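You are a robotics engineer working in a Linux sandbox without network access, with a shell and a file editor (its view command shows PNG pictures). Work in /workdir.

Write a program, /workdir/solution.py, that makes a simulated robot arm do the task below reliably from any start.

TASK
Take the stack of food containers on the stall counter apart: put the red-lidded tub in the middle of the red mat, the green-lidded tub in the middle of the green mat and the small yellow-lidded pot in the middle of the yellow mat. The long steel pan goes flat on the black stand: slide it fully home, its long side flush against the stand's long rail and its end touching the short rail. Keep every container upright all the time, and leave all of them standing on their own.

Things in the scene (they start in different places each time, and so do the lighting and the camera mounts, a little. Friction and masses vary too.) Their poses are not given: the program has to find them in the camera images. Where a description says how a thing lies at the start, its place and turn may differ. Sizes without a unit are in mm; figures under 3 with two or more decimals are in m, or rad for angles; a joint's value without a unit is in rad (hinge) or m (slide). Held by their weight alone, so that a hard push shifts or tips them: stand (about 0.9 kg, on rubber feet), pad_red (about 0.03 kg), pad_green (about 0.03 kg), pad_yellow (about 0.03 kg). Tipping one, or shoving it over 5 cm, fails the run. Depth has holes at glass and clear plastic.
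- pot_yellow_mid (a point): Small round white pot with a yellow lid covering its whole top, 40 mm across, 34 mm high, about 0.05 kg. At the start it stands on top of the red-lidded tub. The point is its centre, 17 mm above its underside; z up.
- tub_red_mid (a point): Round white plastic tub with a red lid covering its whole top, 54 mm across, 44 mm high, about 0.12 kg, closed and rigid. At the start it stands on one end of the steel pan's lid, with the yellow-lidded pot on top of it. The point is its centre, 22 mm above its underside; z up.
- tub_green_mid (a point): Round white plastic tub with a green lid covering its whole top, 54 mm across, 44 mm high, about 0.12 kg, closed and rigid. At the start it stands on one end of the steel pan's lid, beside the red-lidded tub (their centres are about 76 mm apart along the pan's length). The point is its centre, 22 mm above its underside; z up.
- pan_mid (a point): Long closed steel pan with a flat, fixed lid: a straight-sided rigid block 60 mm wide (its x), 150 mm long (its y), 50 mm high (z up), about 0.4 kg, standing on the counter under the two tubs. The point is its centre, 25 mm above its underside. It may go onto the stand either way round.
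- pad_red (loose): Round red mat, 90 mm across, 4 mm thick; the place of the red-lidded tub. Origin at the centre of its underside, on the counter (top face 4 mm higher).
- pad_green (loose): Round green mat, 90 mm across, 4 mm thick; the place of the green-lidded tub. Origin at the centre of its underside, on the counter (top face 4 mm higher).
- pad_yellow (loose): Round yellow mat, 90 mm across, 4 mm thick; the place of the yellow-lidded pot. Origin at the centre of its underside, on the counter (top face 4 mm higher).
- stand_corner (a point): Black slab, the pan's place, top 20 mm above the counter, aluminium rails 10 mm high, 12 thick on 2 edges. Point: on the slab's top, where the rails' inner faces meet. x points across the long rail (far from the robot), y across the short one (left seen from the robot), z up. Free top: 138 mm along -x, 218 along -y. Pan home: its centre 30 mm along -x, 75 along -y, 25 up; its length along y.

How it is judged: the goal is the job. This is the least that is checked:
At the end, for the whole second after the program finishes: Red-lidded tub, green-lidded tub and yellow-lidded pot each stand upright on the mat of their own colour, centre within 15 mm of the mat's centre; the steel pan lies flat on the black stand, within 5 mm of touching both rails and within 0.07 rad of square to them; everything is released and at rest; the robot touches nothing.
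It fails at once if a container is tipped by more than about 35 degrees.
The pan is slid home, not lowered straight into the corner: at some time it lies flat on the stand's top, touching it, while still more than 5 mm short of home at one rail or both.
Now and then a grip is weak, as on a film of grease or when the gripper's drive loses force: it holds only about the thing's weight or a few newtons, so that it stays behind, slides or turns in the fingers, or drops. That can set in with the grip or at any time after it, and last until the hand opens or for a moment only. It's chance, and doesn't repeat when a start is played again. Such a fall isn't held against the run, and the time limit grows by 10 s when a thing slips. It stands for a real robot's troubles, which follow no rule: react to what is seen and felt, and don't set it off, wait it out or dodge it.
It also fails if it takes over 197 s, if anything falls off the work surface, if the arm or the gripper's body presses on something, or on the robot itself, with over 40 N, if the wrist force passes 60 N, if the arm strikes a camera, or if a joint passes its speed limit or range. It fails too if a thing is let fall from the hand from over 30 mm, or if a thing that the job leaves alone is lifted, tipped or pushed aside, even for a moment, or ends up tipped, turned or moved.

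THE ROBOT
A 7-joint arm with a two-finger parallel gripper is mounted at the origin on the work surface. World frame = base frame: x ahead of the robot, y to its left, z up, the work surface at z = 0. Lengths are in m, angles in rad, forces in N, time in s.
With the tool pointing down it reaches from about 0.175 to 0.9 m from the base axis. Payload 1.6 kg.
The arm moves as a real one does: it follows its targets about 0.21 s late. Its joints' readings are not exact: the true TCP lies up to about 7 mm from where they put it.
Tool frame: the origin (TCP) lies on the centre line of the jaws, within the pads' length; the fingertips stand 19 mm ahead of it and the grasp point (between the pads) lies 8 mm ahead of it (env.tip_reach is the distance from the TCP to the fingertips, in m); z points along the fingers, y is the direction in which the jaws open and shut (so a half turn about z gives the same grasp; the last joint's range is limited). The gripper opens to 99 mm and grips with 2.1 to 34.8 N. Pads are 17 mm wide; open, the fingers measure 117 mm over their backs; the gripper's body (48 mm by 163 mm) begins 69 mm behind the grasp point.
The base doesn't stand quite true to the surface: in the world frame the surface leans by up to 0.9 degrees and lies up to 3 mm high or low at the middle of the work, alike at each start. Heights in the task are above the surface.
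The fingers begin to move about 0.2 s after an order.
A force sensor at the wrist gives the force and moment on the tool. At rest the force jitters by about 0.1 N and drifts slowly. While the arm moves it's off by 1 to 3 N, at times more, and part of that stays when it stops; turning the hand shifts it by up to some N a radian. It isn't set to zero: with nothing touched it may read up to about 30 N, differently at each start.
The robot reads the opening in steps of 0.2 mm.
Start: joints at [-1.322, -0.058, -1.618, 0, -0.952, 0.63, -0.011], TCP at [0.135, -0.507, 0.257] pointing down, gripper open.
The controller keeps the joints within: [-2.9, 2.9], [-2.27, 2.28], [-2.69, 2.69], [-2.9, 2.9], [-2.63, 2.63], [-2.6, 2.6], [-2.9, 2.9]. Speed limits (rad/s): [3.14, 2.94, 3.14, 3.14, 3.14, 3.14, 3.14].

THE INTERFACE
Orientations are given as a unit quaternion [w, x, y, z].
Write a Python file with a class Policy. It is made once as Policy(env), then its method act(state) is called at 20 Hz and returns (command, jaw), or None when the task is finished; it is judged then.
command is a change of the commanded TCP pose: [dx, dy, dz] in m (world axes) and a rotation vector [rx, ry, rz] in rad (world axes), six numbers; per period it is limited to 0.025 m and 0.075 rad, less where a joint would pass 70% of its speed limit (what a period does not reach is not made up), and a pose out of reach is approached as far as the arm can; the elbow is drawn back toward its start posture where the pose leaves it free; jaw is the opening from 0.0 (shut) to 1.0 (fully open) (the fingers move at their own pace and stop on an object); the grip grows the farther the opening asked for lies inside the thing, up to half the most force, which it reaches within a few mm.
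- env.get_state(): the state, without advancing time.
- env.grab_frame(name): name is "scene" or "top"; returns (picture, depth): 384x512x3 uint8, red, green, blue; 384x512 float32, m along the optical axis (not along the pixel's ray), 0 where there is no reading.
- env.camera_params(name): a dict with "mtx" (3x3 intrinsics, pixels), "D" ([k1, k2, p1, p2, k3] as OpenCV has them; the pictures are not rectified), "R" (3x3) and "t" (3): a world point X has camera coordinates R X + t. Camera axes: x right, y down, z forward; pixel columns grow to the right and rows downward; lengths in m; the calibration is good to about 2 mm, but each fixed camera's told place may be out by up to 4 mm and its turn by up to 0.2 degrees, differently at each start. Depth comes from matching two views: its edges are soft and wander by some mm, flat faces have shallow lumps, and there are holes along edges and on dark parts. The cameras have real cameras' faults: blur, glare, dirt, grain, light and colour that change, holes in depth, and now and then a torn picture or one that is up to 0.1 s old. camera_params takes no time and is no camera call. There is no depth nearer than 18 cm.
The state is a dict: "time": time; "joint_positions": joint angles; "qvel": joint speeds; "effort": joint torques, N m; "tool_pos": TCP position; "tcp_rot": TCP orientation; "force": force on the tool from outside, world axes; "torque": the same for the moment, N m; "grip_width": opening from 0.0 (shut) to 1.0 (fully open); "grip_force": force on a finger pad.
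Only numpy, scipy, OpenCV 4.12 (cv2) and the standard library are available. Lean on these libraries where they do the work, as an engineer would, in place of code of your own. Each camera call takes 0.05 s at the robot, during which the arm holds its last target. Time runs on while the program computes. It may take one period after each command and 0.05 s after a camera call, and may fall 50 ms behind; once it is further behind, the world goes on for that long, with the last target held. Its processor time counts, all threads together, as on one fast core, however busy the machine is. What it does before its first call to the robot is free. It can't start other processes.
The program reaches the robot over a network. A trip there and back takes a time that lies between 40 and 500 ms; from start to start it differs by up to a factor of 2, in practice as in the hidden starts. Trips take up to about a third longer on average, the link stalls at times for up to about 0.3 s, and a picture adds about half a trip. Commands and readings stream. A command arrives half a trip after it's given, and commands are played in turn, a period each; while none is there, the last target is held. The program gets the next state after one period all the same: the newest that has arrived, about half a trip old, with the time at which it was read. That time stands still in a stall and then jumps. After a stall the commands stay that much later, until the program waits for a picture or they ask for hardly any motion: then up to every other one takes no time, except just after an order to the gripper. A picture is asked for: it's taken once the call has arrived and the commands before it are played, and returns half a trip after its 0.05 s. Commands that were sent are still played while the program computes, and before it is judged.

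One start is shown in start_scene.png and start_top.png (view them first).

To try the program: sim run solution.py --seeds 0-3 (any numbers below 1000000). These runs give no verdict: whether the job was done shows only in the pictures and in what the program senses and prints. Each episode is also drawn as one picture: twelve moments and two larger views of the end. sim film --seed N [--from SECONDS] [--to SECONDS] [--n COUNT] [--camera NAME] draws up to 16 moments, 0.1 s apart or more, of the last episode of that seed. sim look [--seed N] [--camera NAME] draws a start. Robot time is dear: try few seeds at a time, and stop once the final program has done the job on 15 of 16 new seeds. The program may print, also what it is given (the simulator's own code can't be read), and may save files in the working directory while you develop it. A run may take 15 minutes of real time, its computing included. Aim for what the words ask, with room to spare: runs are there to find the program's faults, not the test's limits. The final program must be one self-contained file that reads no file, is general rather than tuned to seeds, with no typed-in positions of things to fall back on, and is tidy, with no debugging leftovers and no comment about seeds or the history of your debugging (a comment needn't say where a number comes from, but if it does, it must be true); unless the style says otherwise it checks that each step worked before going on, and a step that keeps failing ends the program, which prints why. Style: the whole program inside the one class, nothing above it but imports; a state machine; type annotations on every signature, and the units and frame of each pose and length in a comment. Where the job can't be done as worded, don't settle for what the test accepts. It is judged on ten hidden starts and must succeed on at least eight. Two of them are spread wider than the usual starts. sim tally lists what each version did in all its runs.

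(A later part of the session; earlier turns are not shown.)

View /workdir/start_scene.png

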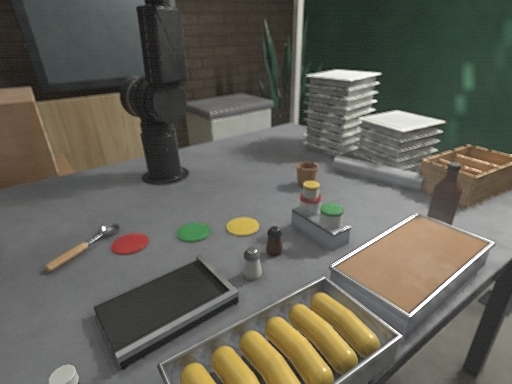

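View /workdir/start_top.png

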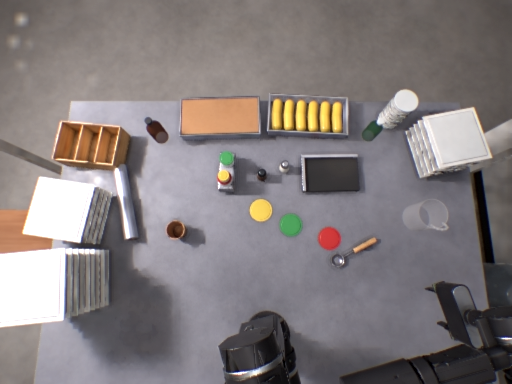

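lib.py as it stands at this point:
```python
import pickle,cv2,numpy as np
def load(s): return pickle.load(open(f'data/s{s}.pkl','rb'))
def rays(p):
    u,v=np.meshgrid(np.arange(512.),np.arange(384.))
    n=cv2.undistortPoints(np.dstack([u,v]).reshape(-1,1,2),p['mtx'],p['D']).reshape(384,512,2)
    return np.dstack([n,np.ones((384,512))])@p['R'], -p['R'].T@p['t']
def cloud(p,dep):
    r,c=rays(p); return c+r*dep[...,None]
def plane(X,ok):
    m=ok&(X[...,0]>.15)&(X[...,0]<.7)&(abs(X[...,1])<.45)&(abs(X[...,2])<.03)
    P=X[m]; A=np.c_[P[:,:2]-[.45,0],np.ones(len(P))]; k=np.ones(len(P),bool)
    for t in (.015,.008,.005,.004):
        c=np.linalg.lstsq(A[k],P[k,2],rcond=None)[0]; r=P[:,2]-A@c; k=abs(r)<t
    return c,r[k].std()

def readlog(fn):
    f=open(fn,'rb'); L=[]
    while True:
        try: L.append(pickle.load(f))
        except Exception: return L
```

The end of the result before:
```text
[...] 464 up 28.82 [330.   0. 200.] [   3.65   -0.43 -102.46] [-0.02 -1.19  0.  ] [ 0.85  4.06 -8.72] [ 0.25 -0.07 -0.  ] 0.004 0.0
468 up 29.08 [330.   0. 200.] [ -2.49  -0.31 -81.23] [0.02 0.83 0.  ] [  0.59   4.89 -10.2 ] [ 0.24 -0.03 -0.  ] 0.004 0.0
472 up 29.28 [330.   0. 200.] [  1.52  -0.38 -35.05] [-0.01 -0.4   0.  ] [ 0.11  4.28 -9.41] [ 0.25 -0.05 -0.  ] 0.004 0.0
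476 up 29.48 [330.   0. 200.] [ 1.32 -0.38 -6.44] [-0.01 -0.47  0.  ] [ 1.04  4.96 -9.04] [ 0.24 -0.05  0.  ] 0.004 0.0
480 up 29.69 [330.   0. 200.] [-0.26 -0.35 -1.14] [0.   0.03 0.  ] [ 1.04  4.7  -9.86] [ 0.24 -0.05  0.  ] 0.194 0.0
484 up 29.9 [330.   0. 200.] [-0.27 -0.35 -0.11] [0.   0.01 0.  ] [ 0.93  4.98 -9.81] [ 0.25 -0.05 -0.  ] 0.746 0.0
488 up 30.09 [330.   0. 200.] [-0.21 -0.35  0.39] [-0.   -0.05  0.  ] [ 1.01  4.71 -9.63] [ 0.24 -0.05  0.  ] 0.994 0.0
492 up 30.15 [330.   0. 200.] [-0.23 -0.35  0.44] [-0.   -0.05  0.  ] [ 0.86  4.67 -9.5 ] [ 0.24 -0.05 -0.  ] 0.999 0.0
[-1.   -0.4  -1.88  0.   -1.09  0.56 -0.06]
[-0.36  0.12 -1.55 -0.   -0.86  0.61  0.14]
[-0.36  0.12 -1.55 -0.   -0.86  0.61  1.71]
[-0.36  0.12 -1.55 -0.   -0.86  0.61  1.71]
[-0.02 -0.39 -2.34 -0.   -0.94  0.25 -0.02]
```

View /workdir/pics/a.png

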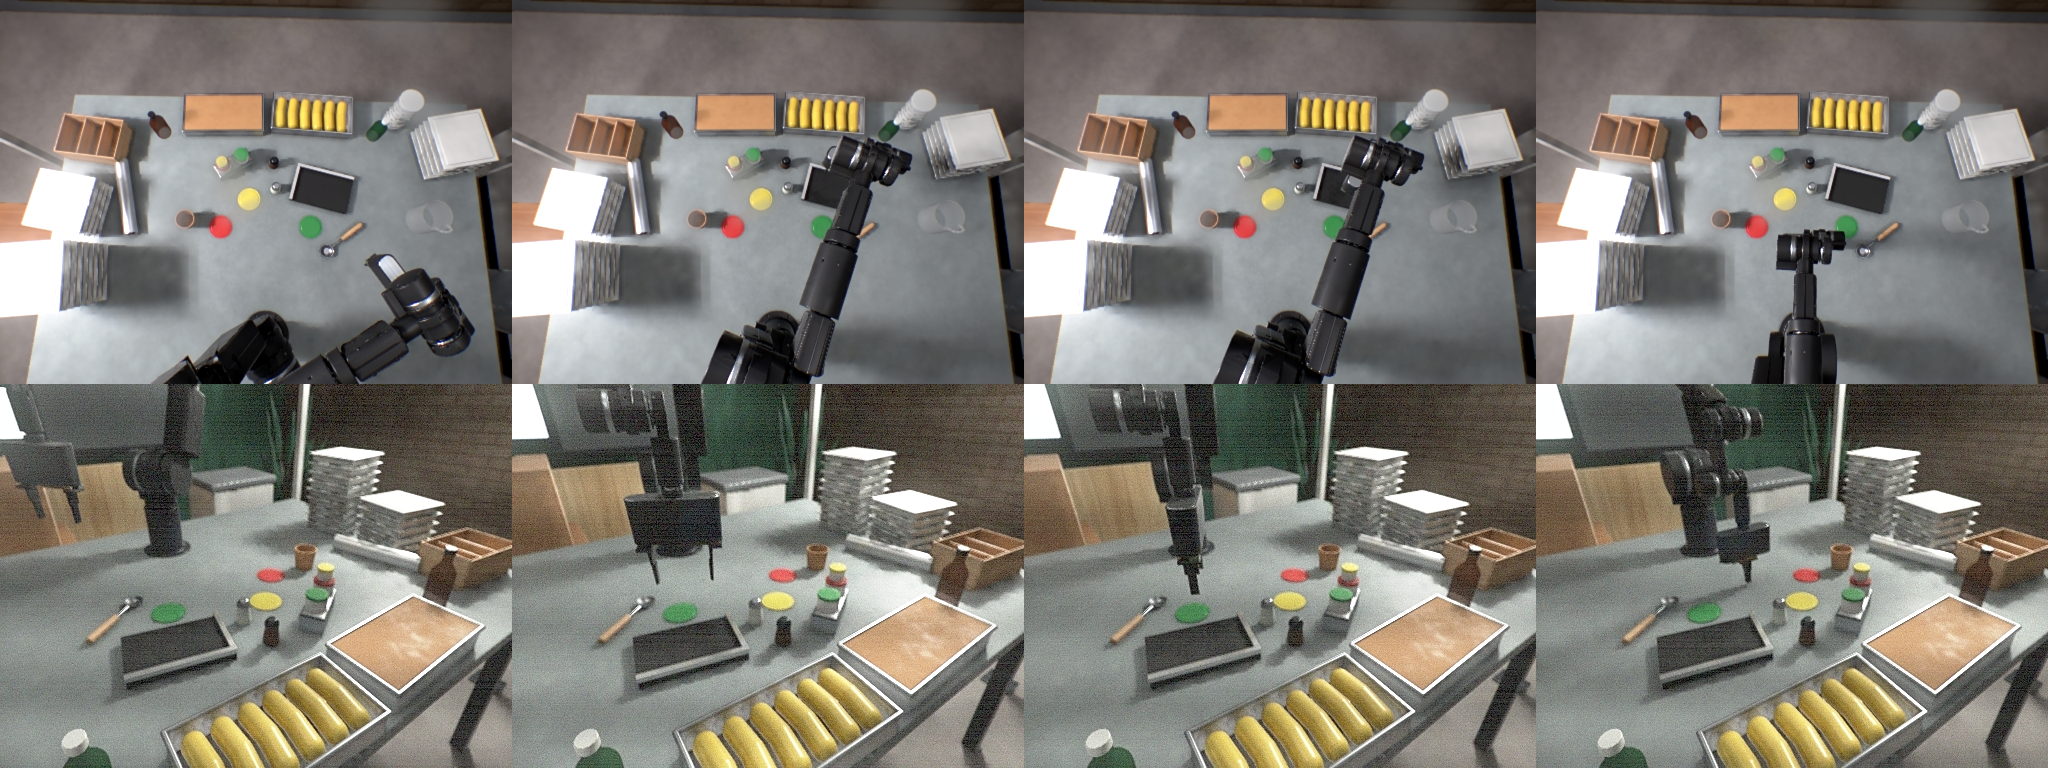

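```bash
cd /workdir; cat > solution.py <<'E'
from dataclasses import dataclass
from typing import Any, Callable, Generator, Optional

import cv2
import numpy as np
from scipy import stats
from scipy.spatial.transform import Rotation


class Policy:
    """Unstacks three containers onto their mats and slides the pan home on its stand.

    State machine (each state is a generator of commands that returns the next state):
        survey -> choose -> grasp -> lift -> carry -> set_down [-> slide] -> release -> look -> choose ...
    `choose` picks the next job from what the cameras show, so a thing that slipped or was
    badly placed is simply taken again from where it is.

    Units are m, rad, N and s. Frames:
        world    the robot's base frame.
        counter  x, y as the top camera sees them in the world frame; h above the counter's surface.
        stand    origin where the rails' inner faces meet; x across the long rail, y across the short.
    A hand pose is (x, y, h) of the fingertips in the counter frame and a yaw, the direction of the
    tool's x axis about the counter's normal; the jaws move at right angles to it.
    """

    Steps = Generator[np.ndarray, None, Any]  # yields one six-number command per period

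    # The things: (width across the jaws, height, fingertips above the underside when held), m.
    SIZES = {"yellow": (0.040, 0.034, 0.010), "red": (0.054, 0.044, 0.013),
             "green": (0.054, 0.044, 0.013), "pan": (0.060, 0.050, 0.021)}
    WEIGHTS = {"yellow": 0.5, "red": 1.2, "green": 1.2, "pan": 3.9}  # N
    HUES = {"yellow": (54.0, 24.0), "red": (-2.0, 22.0), "green": (135.0, 50.0)}  # centre, half width; degrees
    PAN_LENGTH = 0.150  # m
    MAT_RADIUS, MAT_TOP = 0.045, 0.004  # m; top above the counter
    STAND_TOP, RAIL_HEIGHT, RAIL_WIDTH = 0.020, 0.010, 0.012  # m; top above the counter, rail above the top
    STAND_FREE = np.array([0.138, 0.218])  # m, free top along the stand's -x and -y
    PAN_HOME = np.array([-0.030, -0.075])  # m, pan centre in the stand frame

    # The hand, m.
    MAX_OPENING = 0.099
    FINGER_HALF_WIDTH, FINGER_THICKNESS = 0.014, 0.012  # with room for the knuckles
    BODY_HALF = np.array([0.024, 0.082])  # along the tool's x and y
    BODY_ABOVE_TIPS = 0.080
    MAX_TWIST = 2.5  # rad, last joint either side of zero

    # Motion.
    PERIOD = 0.05  # s
    PARK = np.array([0.20, -0.29, 0.22])  # m, hand pose that leaves both cameras a free view
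    TRAVEL_HEIGHT = 0.17  # m, fingertips above the counter between jobs
    CARRY_MARGIN = 0.032  # m, between a carried thing and what it passes over
    RAIL_GAP = 0.018  # m, from each rail, where the pan is set down before it is slid
    FIRM, LIGHT = 0.008, 0.002  # m, opening asked for inside a thing

    # Checks.
    MAT_TOLERANCE = 0.008  # m, container centre from mat centre
    HOME_TOLERANCE = (0.007, 0.06)  # m, rad: what the depth picture can tell of the pan's pose
    MAX_TRIES = 5
    TIME_LIMIT = 197.0  # s

    # Search area of the cameras in the counter frame, m.
    AREA = np.array([[0.15, -0.55], [0.80, 0.55]])
    CELL = 0.002

    class Abort(Exception):
        """The job cannot go on; the message says why."""

    @dataclass
    class Pose:
        """Where a thing stands, in the counter frame."""
        xy: np.ndarray  # m, centre (the stand: its corner)
        base: float  # m, underside above the counter
        yaw: float = 0.0  # rad, direction of its x axis

        def axes(self) -> np.ndarray:
            """Its x and y axes as columns."""
            c, s = np.cos(self.yaw), np.sin(self.yaw)
            return np.array([[c, -s], [s, c]])

        def local(self, xy: np.ndarray) -> np.ndarray:
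            """Counter-frame points in its own frame, m."""
            return (xy - self.xy) @ self.axes()

        def outer(self, xy: np.ndarray) -> np.ndarray:
            """Points of its own frame in the counter frame, m."""
            return self.xy + xy @ self.axes().T

    class Camera:
        """One fixed camera and its newest picture, with heights above the counter."""

        def __init__(self, params: dict) -> None:
            self.k, self.d, self.r, self.t = (np.asarray(params[key], float) for key in ("mtx", "D", "R", "t"))
            pixels = np.dstack(np.meshgrid(np.arange(512.0), np.arange(384.0)))
            flat = cv2.undistortPoints(pixels.reshape(-1, 1, 2), self.k, self.d).reshape(384, 512, 2)
            self.rays = np.dstack([flat, np.ones((384, 512))]) @ self.r  # world, per m of depth
            self.origin = -self.r.T @ self.t  # m, world
            self.plane: Optional[np.ndarray] = None  # counter's world z = plane . (x, y, 1)
            self.shift = np.zeros(2)  # m, from this camera's x, y to the counter frame

        def update(self, frames: list[tuple[np.ndarray, np.ndarray]]) -> None:
            """Merges frames; the median drops a torn one."""
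            picture = np.median([frame[0] for frame in frames], axis=0).astype(np.float32)
            depths = np.array([frame[1] for frame in frames])
            count = (depths > 0).sum(axis=0)
            ranked = np.sort(np.where(depths > 0, depths, np.inf), axis=0)
            middle = np.stack([np.maximum(count - 1, 0) // 2, count // 2])
            depth = np.where(count > 0, np.take_along_axis(ranked, middle, axis=0).mean(axis=0), np.nan)
            points = self.origin + self.rays * depth[..., None]  # m, world
            inside = np.all((points[..., :2] > Policy.AREA[0]) & (points[..., :2] < Policy.AREA[1]), axis=-1)
            if self.plane is None:
                self.plane = self.fit_plane(points[inside & (np.abs(points[..., 2]) < 0.03)])
            self.xy = points[..., :2] + self.shift
            self.height = (points[..., 2] - points[..., :2] @ self.plane[:2] - self.plane[2]).astype(np.float32)
            self.inside = inside
            grey = np.median(picture[inside & (np.abs(self.height) < 0.005)], axis=0)
            picture = picture / grey  # the bare counter is the white reference
            self.brightness = picture.mean(axis=2)
            hsv = cv2.cvtColor(cv2.GaussianBlur(picture, (0, 0), 0.6), cv2.COLOR_RGB2HSV)
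            self.colour = {}  # per colour: saturation where the hue fits
            for name, (hue, width) in Policy.HUES.items():
                off = np.abs((hsv[..., 0] - hue + 180.0) % 360.0 - 180.0)
                self.colour[name] = hsv[..., 1] * np.clip(3.0 * (1.0 - off / width), 0.0, 1.0)

        @staticmethod
        def fit_plane(points: np.ndarray) -> np.ndarray:
            """Trimmed least squares through world points (m) that lie near the counter."""
            if len(points) < 2000:
                raise Policy.Abort("a camera does not see the counter")
            design = np.c_[points[:, :2], np.ones(len(points))]
            keep = np.ones(len(points), bool)
            for limit in (0.012, 0.007, 0.005, 0.004, 0.004):
                plane = np.linalg.lstsq(design[keep], points[keep, 2], rcond=None)[0]
                keep = np.abs(design @ plane - points[:, 2]) < limit
            return plane

        def sample(self, image: np.ndarray, xy: np.ndarray, h: float) -> np.ndarray:
            """Values of an image at a 2-D array of counter points (m), all h above the counter."""
            xy = xy - self.shift
            world = np.dstack([xy, xy @ self.plane[:2] + self.plane[2] + h])
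            pixels = cv2.projectPoints(world.reshape(-1, 3) @ self.r.T + self.t, np.zeros(3), np.zeros(3),
                                       self.k, self.d)[0]
            pixels = pixels.reshape(xy.shape).astype(np.float32)
            return cv2.remap(image.astype(np.float32), pixels, None, cv2.INTER_LINEAR)

        def blobs(self, mask: np.ndarray, least: int) -> list[np.ndarray]:
            """Connected parts of a pixel mask within the search area, of at least `least` pixels."""
            _, labels, table, _ = cv2.connectedComponentsWithStats((mask & self.inside).astype(np.uint8))
            return [labels == i for i in np.flatnonzero(table[:, cv2.CC_STAT_AREA] >= least) if i > 0]

    # ------------------------------------------------------------------ perception

    def grid(self, centre: np.ndarray, reach: float) -> np.ndarray:
        """Square grid of counter points (m) that reaches `reach` either side of `centre`."""
        steps = np.arange(-round(reach / self.CELL), round(reach / self.CELL) + 1) * self.CELL
        return centre + np.dstack(np.meshgrid(steps, steps, indexing="ij"))

    def fit_disc(self, camera: Camera, image: np.ndarray, near: np.ndarray, h: float,
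                 radius: float) -> tuple[float, np.ndarray]:
        """Best bright disc at height h near a point: (match, up to 1; centre). Counter frame, m."""
        distance = np.linalg.norm(self.grid(np.zeros(2), radius + 0.012), axis=2)
        disc = np.clip((radius - distance) / self.CELL + 0.5, 0.0, 1.0)
        ring = (1.0 - disc) * (distance < radius + 0.012)
        kernel = (disc / disc.sum() - ring / ring.sum()).astype(np.float32)
        points = self.grid(near, radius + 0.036)
        match = cv2.matchTemplate(camera.sample(image, points, h), kernel, cv2.TM_CCORR)
        peak = np.maximum(match - (match.max() - 0.05), 0.0)
        edge = len(kernel) // 2
        return float(match.max()), np.tensordot(peak, points[edge:-edge, edge:-edge], 2) / peak.sum()

    def find_disc(self, camera: Camera, name: str, lid: bool) -> Optional[Pose]:
        """The lid or the mat of a colour in one camera; the pose's base is the disc's height."""
        radius = self.SIZES[name][0] / 2 if lid else self.MAT_RADIUS
        level = (camera.height > 0.024) if lid else (camera.height < 0.014)
        colour = camera.colour[name]
        best, best_match = None, 0.5
        for blob in camera.blobs((colour > 0.10) & level, 25 if lid else 80):
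            top = float(np.percentile(camera.height[blob], 80)) if lid else self.MAT_TOP
            image = np.clip(colour / np.percentile(colour[blob], 60) * 2.5 - 0.6, 0.0, 1.0)
            if lid:
                below = np.nan_to_num(top - camera.height, nan=0.0)
                drop = np.full_like(below, top)
                image = image * np.clip((0.034 - np.minimum(below, drop)) / 0.020, 0.0, 1.0)
                blob = blob & (below < 0.012)
            match, xy = self.fit_disc(camera, image, np.median(camera.xy[blob], axis=0), top, radius)
            if match > best_match:
                best, best_match = self.Pose(xy, top), match
        self.dbg = best_match
        return best

    def find_slab(self, camera: Camera, low: float, high: float, size: np.ndarray) -> Optional[Pose]:
        """A flat rectangle (size along its x, y) whose top lies between two heights. Counter frame, m."""
        level = ((camera.height > low) & (camera.height < high)).astype(np.uint8)
        level = cv2.morphologyEx(level, cv2.MORPH_CLOSE, np.ones((2, 2), np.uint8)) & level
        level = cv2.morphologyEx(level, cv2.MORPH_OPEN, cv2.getStructuringElement(cv2.MORPH_ELLIPSE, (5, 5)))
        best, best_misfit = None, 0.022
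        for blob in camera.blobs(level > 0, 150):
            points = camera.xy[blob]
            outline = cv2.moments(cv2.convexHull((points * 1000).astype(np.float32)))  # mm
            spread = np.array([[outline["mu20"], outline["mu11"]], [outline["mu11"], outline["mu02"]]])
            variances, directions = np.linalg.eigh(spread / outline["m00"])
            misfit = np.abs(np.sqrt(12 * variances) / 1000 - size).max()
            self.dbg = (np.sqrt(12 * variances).round(), ) if misfit < best_misfit else self.dbg
            if misfit < best_misfit:
                centre = np.array([outline["m10"], outline["m01"]]) / outline["m00"] / 1000
                yaw = self.half_turn(np.arctan2(directions[1, 0], directions[0, 0]))
                best, best_misfit = self.Pose(centre, float(np.median(camera.height[blob])), yaw), misfit
        return best

    def edge(self, camera: Camera, stand: Pose, axis: int, rail: bool) -> tuple[float, float]:
        """One edge of the stand's black top: (m it lies beyond where `stand` puts it, rad it is turned)."""
        along = np.linspace(-self.STAND_FREE[1 - axis] + 0.015, -0.015, 30)
        across = np.arange(-0.012, 0.0121, 0.0005)
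        local = np.zeros((len(along), len(across), 2))
        local[..., 1 - axis] = along[:, None]
        local[..., axis] = across if rail else -self.STAND_FREE[axis] - across
        h = self.STAND_TOP + (self.RAIL_HEIGHT / 2 if rail else 0.0)
        profile = camera.sample(camera.brightness, stand.outer(local), h)
        rise = np.gradient(cv2.GaussianBlur(profile, (0, 0), sigmaX=3.0, sigmaY=0.5), axis=1)
        found = across[rise.argmax(axis=1)] * (1 if rail else -1)
        slope = stats.theilslopes(found, along).slope
        return float(np.median(found)), float(slope if axis == 1 else -slope)

    def find_stand(self) -> Optional[Pose]:
        """The stand's corner: roughly from depth, then from the edges of its black top."""
        size = self.STAND_FREE + self.RAIL_WIDTH
        slab = self.find_slab(self.top, 0.012, 0.036, size) or self.find_slab(self.scene, 0.012, 0.036, size)
        if slab is None:
            return None
        stand = self.Pose(slab.outer(size / 2 - self.RAIL_WIDTH), 0.0, slab.yaw)
        for _ in range(3):
            edges = [self.edge(self.top, stand, axis, rail) for rail in (True, False) for axis in (0, 1)]
            turn = np.average([edge[1] for edge in edges], weights=[3, 1, 3, 1])
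            centre = stand.outer(np.array([edges[0][0], edges[1][0]]) - self.STAND_FREE / 2)
            stand = self.Pose(centre, 0.0, stand.yaw + turn)
            stand.xy = stand.outer(self.STAND_FREE / 2)
        self.dbg = (np.round(edges, 4).tolist(), slab.yaw - stand.yaw, stand.local(slab.outer(size / 2 - self.RAIL_WIDTH)))
        return stand

    @staticmethod
    def half_turn(angle: float) -> float:
        """The same line's angle within a quarter turn of zero, rad."""
        return float((angle + np.pi / 2) % np.pi - np.pi / 2)
E
cat > t.py <<'E'
from lib import *
from solution import Policy
import time
np.set_printoptions(precision=1,suppress=True,linewidth=200)
for s in range(12):
    d=load(s); P=Policy.__new__(Policy); P.dbg=None
    P.top=Policy.Camera(d['top_p']); P.scene=Policy.Camera(d['scene_p'])
    t=time.process_time(); P.top.update(d['top'][:3]); P.scene.update(d['scene'][:3]); t1=time.process_time()
    print('seed',s)
    for lid in (False,True):
      for n in ('yellow','red','green'):
        a=P.find_disc(P.top,n,lid); ma=P.dbg; b=P.find_disc(P.scene,n,lid); mb=P.dbg
        print('  ',n,lid,a and (a.xy*1e3,round(a.base*1e3)),round(ma,2),b and ((b.xy-(a.xy if a else 0))*1e3,round(b.base*1e3)),round(mb,2))
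    st=P.find_stand(); print('  ',st.xy*1e3,round(st.yaw,3),P.dbg[0],round(P.dbg[1],3),P.dbg[2]*1e3, round(t1-t,2),round(time.process_time()-t1,2))
E
python3 t.py
```

```text
seed 0
   yellow False (array([506.1,  77. ]), 4) 0.74 (array([ 1.9, -4.3]), 4) 0.68
   red False (array([392.5, 184.6]), 4) 0.81 (array([ 3.2, -4.9]), 4) 0.73
   green False (array([ 400.2, -168.3]), 4) 0.88 (array([ 3.6, -1.7]), 4) 0.86
   yellow True (array([617.7, 177.1]), 127) 0.77 (array([ 2.8, -3.7]), 128) 0.62
   red True None 0.5 (array([636.3, 157.3]), 98) 0.69
   green True (array([659.7, 109.6]), 94) 0.79 (array([ 7.5, -7.9]), 96) 0.72
   [ 640.7 -125. ] -0.236 [[0.0, -0.0], [0.0, 0.0], [-0.0058, -0.0], [-0.001, 0.0]] -0.046 [ 5.4 -4.8] 0.28 0.27
seed 1
   yellow False (array([ 415.3, -144.1]), 4) 0.7 (array([-1.7, -5.9]), 4) 0.54
   red False (array([515.8, -33.4]), 4) 0.78 (array([ 2.9, -3.3]), 4) 0.75
   green False (array([371.2, 217.2]), 4) 0.87 (array([ 3.8, -3.6]), 4) 0.71
   yellow True (array([ 610.6, -164.2]), 126) 0.79 (array([ 198.2, -129.2]), 46) 0.61
   red True None 0.5 (array([653.2, -42.8]), 42) 0.5
   green True (array([ 599.2, -241.9]), 95) 0.83 (array([ 9.9, -5.8]), 95) 0.77
   [589.1 413. ] 0.145 [[0.0, -0.0], [0.0, -0.0056], [-0.0075, -0.0], [-0.002, 0.0]] 0.03 [-2.5  1. ] 0.24 0.23
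seed 2
   yellow False (array([ 453.7, -171.7]), 4) 0.78 None 0.5
   red False (array([364. , 248.7]), 4) 0.81 (array([ 1.2, -3.8]), 4) 0.64
   green False (array([456.8,   1.5]), 4) 0.88 (array([-4.6,  0.8]), 4) 0.61
   yellow True (array([ 590.7, -199.7]), 125) 0.75 (array([221.5, -44.2]), 48) 0.65
   red True None 0.5 (array([ 607. , -204.8]), 97) 0.5
   green True (array([ 604.6, -125.1]), 92) 0.84 (array([ 3. , -1.5]), 94) 0.77
   [671.1 296.6] -0.037 [[0.0, -0.0], [0.0, 0.0], [-0.0053, -0.0], [-0.0055, 0.0]] 0.021 [-1.3  0.5] 0.2 0.16
seed 3
   yellow False (array([410.1, 200.1]), 4) 0.85 (array([ 4.8, -2.6]), 4) 0.68
   red False (array([ 363.7, -236.5]), 4) 0.83 (array([5.9, 2.1]), 4) 0.84
   green False (array([454.1, -36.8]), 4) 0.85 (array([3.7, 0. ]), 4) 0.85
   yellow True (array([ 695.3, -164.6]), 129) 0.81 (array([ 112.6, -128.2]), 49) 0.69
   red True None 0.5 None 0.5
   green True (array([ 637.7, -214.6]), 93) 0.83 (array([6.7, 0.4]), 94) 0.83
   [659.1 237.2] 0.118 [[0.0, 0.0034], [0.0, -0.0075], [-0.0063, -0.0], [-0.0025, 0.0]] 0.0 [-1.5 -0.2] 0.24 0.18
seed 4
   yellow False (array([401.5, 221.2]), 4) 0.85 (array([ 7.2, -6. ]), 4) 0.59
   red False (array([416.7, -63.8]), 4) 0.85 (array([ 3.4, -2.4]), 4) 0.81
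   green False (array([524. ,  12.5]), 4) 0.88 (array([ 3.5, -2.6]), 4) 0.84
   yellow True (array([650.5, 176.2]), 130) 0.85 (array([ 164.2, -470.3]), 52) 0.75
   red True None 0.5 (array([668.5, 159.8]), 96) 0.58
   green True (array([576.1, 187.7]), 94) 0.85 (array([ 8.9, -6.4]), 94) 0.74
   [ 622.2 -144.6] 0.138 [[0.0, 0.0051], [0.0, 0.0], [-0.0045, -0.007], [0.0005, 0.0]] -0.032 [ 2.  -3.2] 0.17 0.23
seed 5
   yellow False (array([362.9, 255.7]), 4) 0.76 (array([ 8.3, -9.3]), 4) 0.56
   red False (array([ 430.2, -185.7]), 4) 0.83 (array([ 6.1, -3.1]), 4) 0.81
   green False (array([441.8, -24.8]), 4) 0.85 (array([ 5.2, -3.8]), 4) 0.81
   yellow True (array([576.9, 192.4]), 128) 0.83 (array([ 8.8, -9.9]), 121) 0.55
   red True None 0.5 (array([597.8, 172.3]), 97) 0.63
   green True (array([570. , 265.3]), 94) 0.82 (array([ 7.3, -3.5]), 92) 0.67
   [ 668.7 -157. ] 0.245 [[0.0, -0.0096], [0.0, -0.0075], [-0.0075, -0.0], [-0.0075, 0.0497]] -0.071 [ 6.9 -1.4] 0.23 0.21
seed 6
   yellow False (array([559.1, -44.9]), 4) 0.77 (array([ 3.5, -6. ]), 4) 0.79
   red False (array([456.9,  70.9]), 4) 0.85 (array([ 4.2, -7.3]), 4) 0.79
   green False (array([428.1, 209.9]), 4) 0.87 (array([  3.2, -11.6]), 4) 0.7
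   yellow True (array([679.5, 168.2]), 128) 0.8 (array([ 134.6, -465.2]), 49) 0.66
   red True None 0.5 (array([696.7, 145.5]), 97) 0.66
   green True (array([649.7, 240.5]), 94) 0.84 None 0.5
   [ 611. -168.] 0.243 [[0.0, -0.0], [0.0, 0.0], [-0.003, -0.0], [0.001, 0.0]] 0.047 [-8.2  2. ] 0.25 0.21
seed 7
   yellow False (array([416.3, 109. ]), 4) 0.78 (array([ 8.2, -3.3]), 4) 0.68
   red False (array([409.8, 271.1]), 4) 0.82 (array([10. , -5.9]), 4) 0.65
   green False (array([426.4, -57.7]), 4) 0.86 (array([ 3.6, -3.7]), 4) 0.71
   yellow True (array([ 504. , -296.8]), 127) 0.83 (array([ 9.1, -1.9]), 127) 0.65
   red True None 0.5 (array([ 526.7, -301.2]), 96) 0.54
   green True (array([ 547.4, -238. ]), 93) 0.84 (array([ 9.9, -1. ]), 94) 0.8
   [692.6 198.7] -0.024 [[0.0, -0.0], [0.0, 0.0], [-0.006, -0.0], [-0.0025, 0.0]] 0.019 [0.9 1.1] 0.22 0.19
seed 8
   yellow False (array([446.4, 206. ]), 4) 0.76 (array([14.2, -5.8]), 4) 0.62
   red False (array([ 365.5, -235.9]), 4) 0.82 (array([10.4, -1. ]), 4) 0.81
   green False (array([501.8, -38.6]), 4) 0.86 (array([ 9.7, -1.6]), 4) 0.85
   yellow True (array([630.5, 318.2]), 131) 0.83 (array([ 28.4, -25.7]), 125) 0.52
   red True None 0.5 (array([651.6, 301.5]), 96) 0.54
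   green True (array([667. , 253.6]), 93) 0.86 (array([ 17.3, -15.8]), 97) 0.7
   [ 607.6 -163. ] -0.152 [[0.0, -0.0], [0.0, 0.0], [-0.004, -0.0055], [0.001, 0.0183]] 0.067 [-7.2  3.6] 0.23 0.21
seed 9
   yellow False (array([407.8, 214.5]), 4) 0.88 (array([ 1., -2.]), 4) 0.63
   red False (array([434.6,   1. ]), 4) 0.89 None 0.5
   green False (array([ 448.7, -206.2]), 4) 0.87 (array([-0.8, -3.7]), 4) 0.86
   yellow True (array([ 599.5, -111. ]), 127) 0.8 (array([ 213.9, -133.5]), 50) 0.72
   red True None 0.5 (array([ 615.6, -121.8]), 97) 0.52
   green True (array([533.3, -73.8]), 95) 0.8 (array([-1.6, -5.1]), 97) 0.6
   [651.6 229.7] 0.166 [[0.0, -0.0], [0.0, -0.0192], [-0.004, 0.0041], [-0.001, 0.0]] -0.021 [2.8 0.5] 0.23 0.18
seed 10
   yellow False (array([397.5, 226.5]), 4) 0.75 (array([ 8.2, -1.4]), 4) 0.58
   red False (array([431.9, -51.7]), 4) 0.86 (array([3.9, 0.8]), 4) 0.81
   green False (array([410. ,  99.2]), 4) 0.89 (array([4.4, 1.1]), 4) 0.83
   yellow True (array([ 609.1, -265.1]), 126) 0.83 (array([ 8.9, -1.4]), 128) 0.68
   red True None 0.5 None 0.5
   green True (array([ 584.7, -338.8]), 95) 0.83 (array([ 8.2, -2. ]), 95) 0.82
   [623.2 289.2] 0.127 [[0.0, -0.0], [0.0, -0.0112], [-0.005, -0.0], [-0.0005, 0.0112]] -0.002 [-0.8  2.3] 0.21 0.21
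seed 11
   yellow False (array([418.2,  75.4]), 4) 0.76 (array([ 2.7, -2.8]), 4) 0.7
   red False (array([444.6, -59.9]), 4) 0.87 (array([ 4.2, -6.1]), 4) 0.83
   green False (array([538.2, 137.5]), 4) 0.89 (array([ 6.9, -4. ]), 4) 0.85
   yellow True (array([802.3, -38.2]), 52) 0.59 (array([   6.9, -257.6]), 51) 0.77
   red True None 0.5 (array([510.8, 292.8]), 97) 0.65
   green True (array([568.4, 310.2]), 93) 0.59 (array([-1.3, -0. ]), 92) 0.63
   [ 556.1 -213.4] -0.11 [[0.0, 0.0064], [0.0, -0.009], [-0.0018, -0.0], [0.003, 0.0]] 0.012 [ 0.7 -0.6] 0.23 0.22
```

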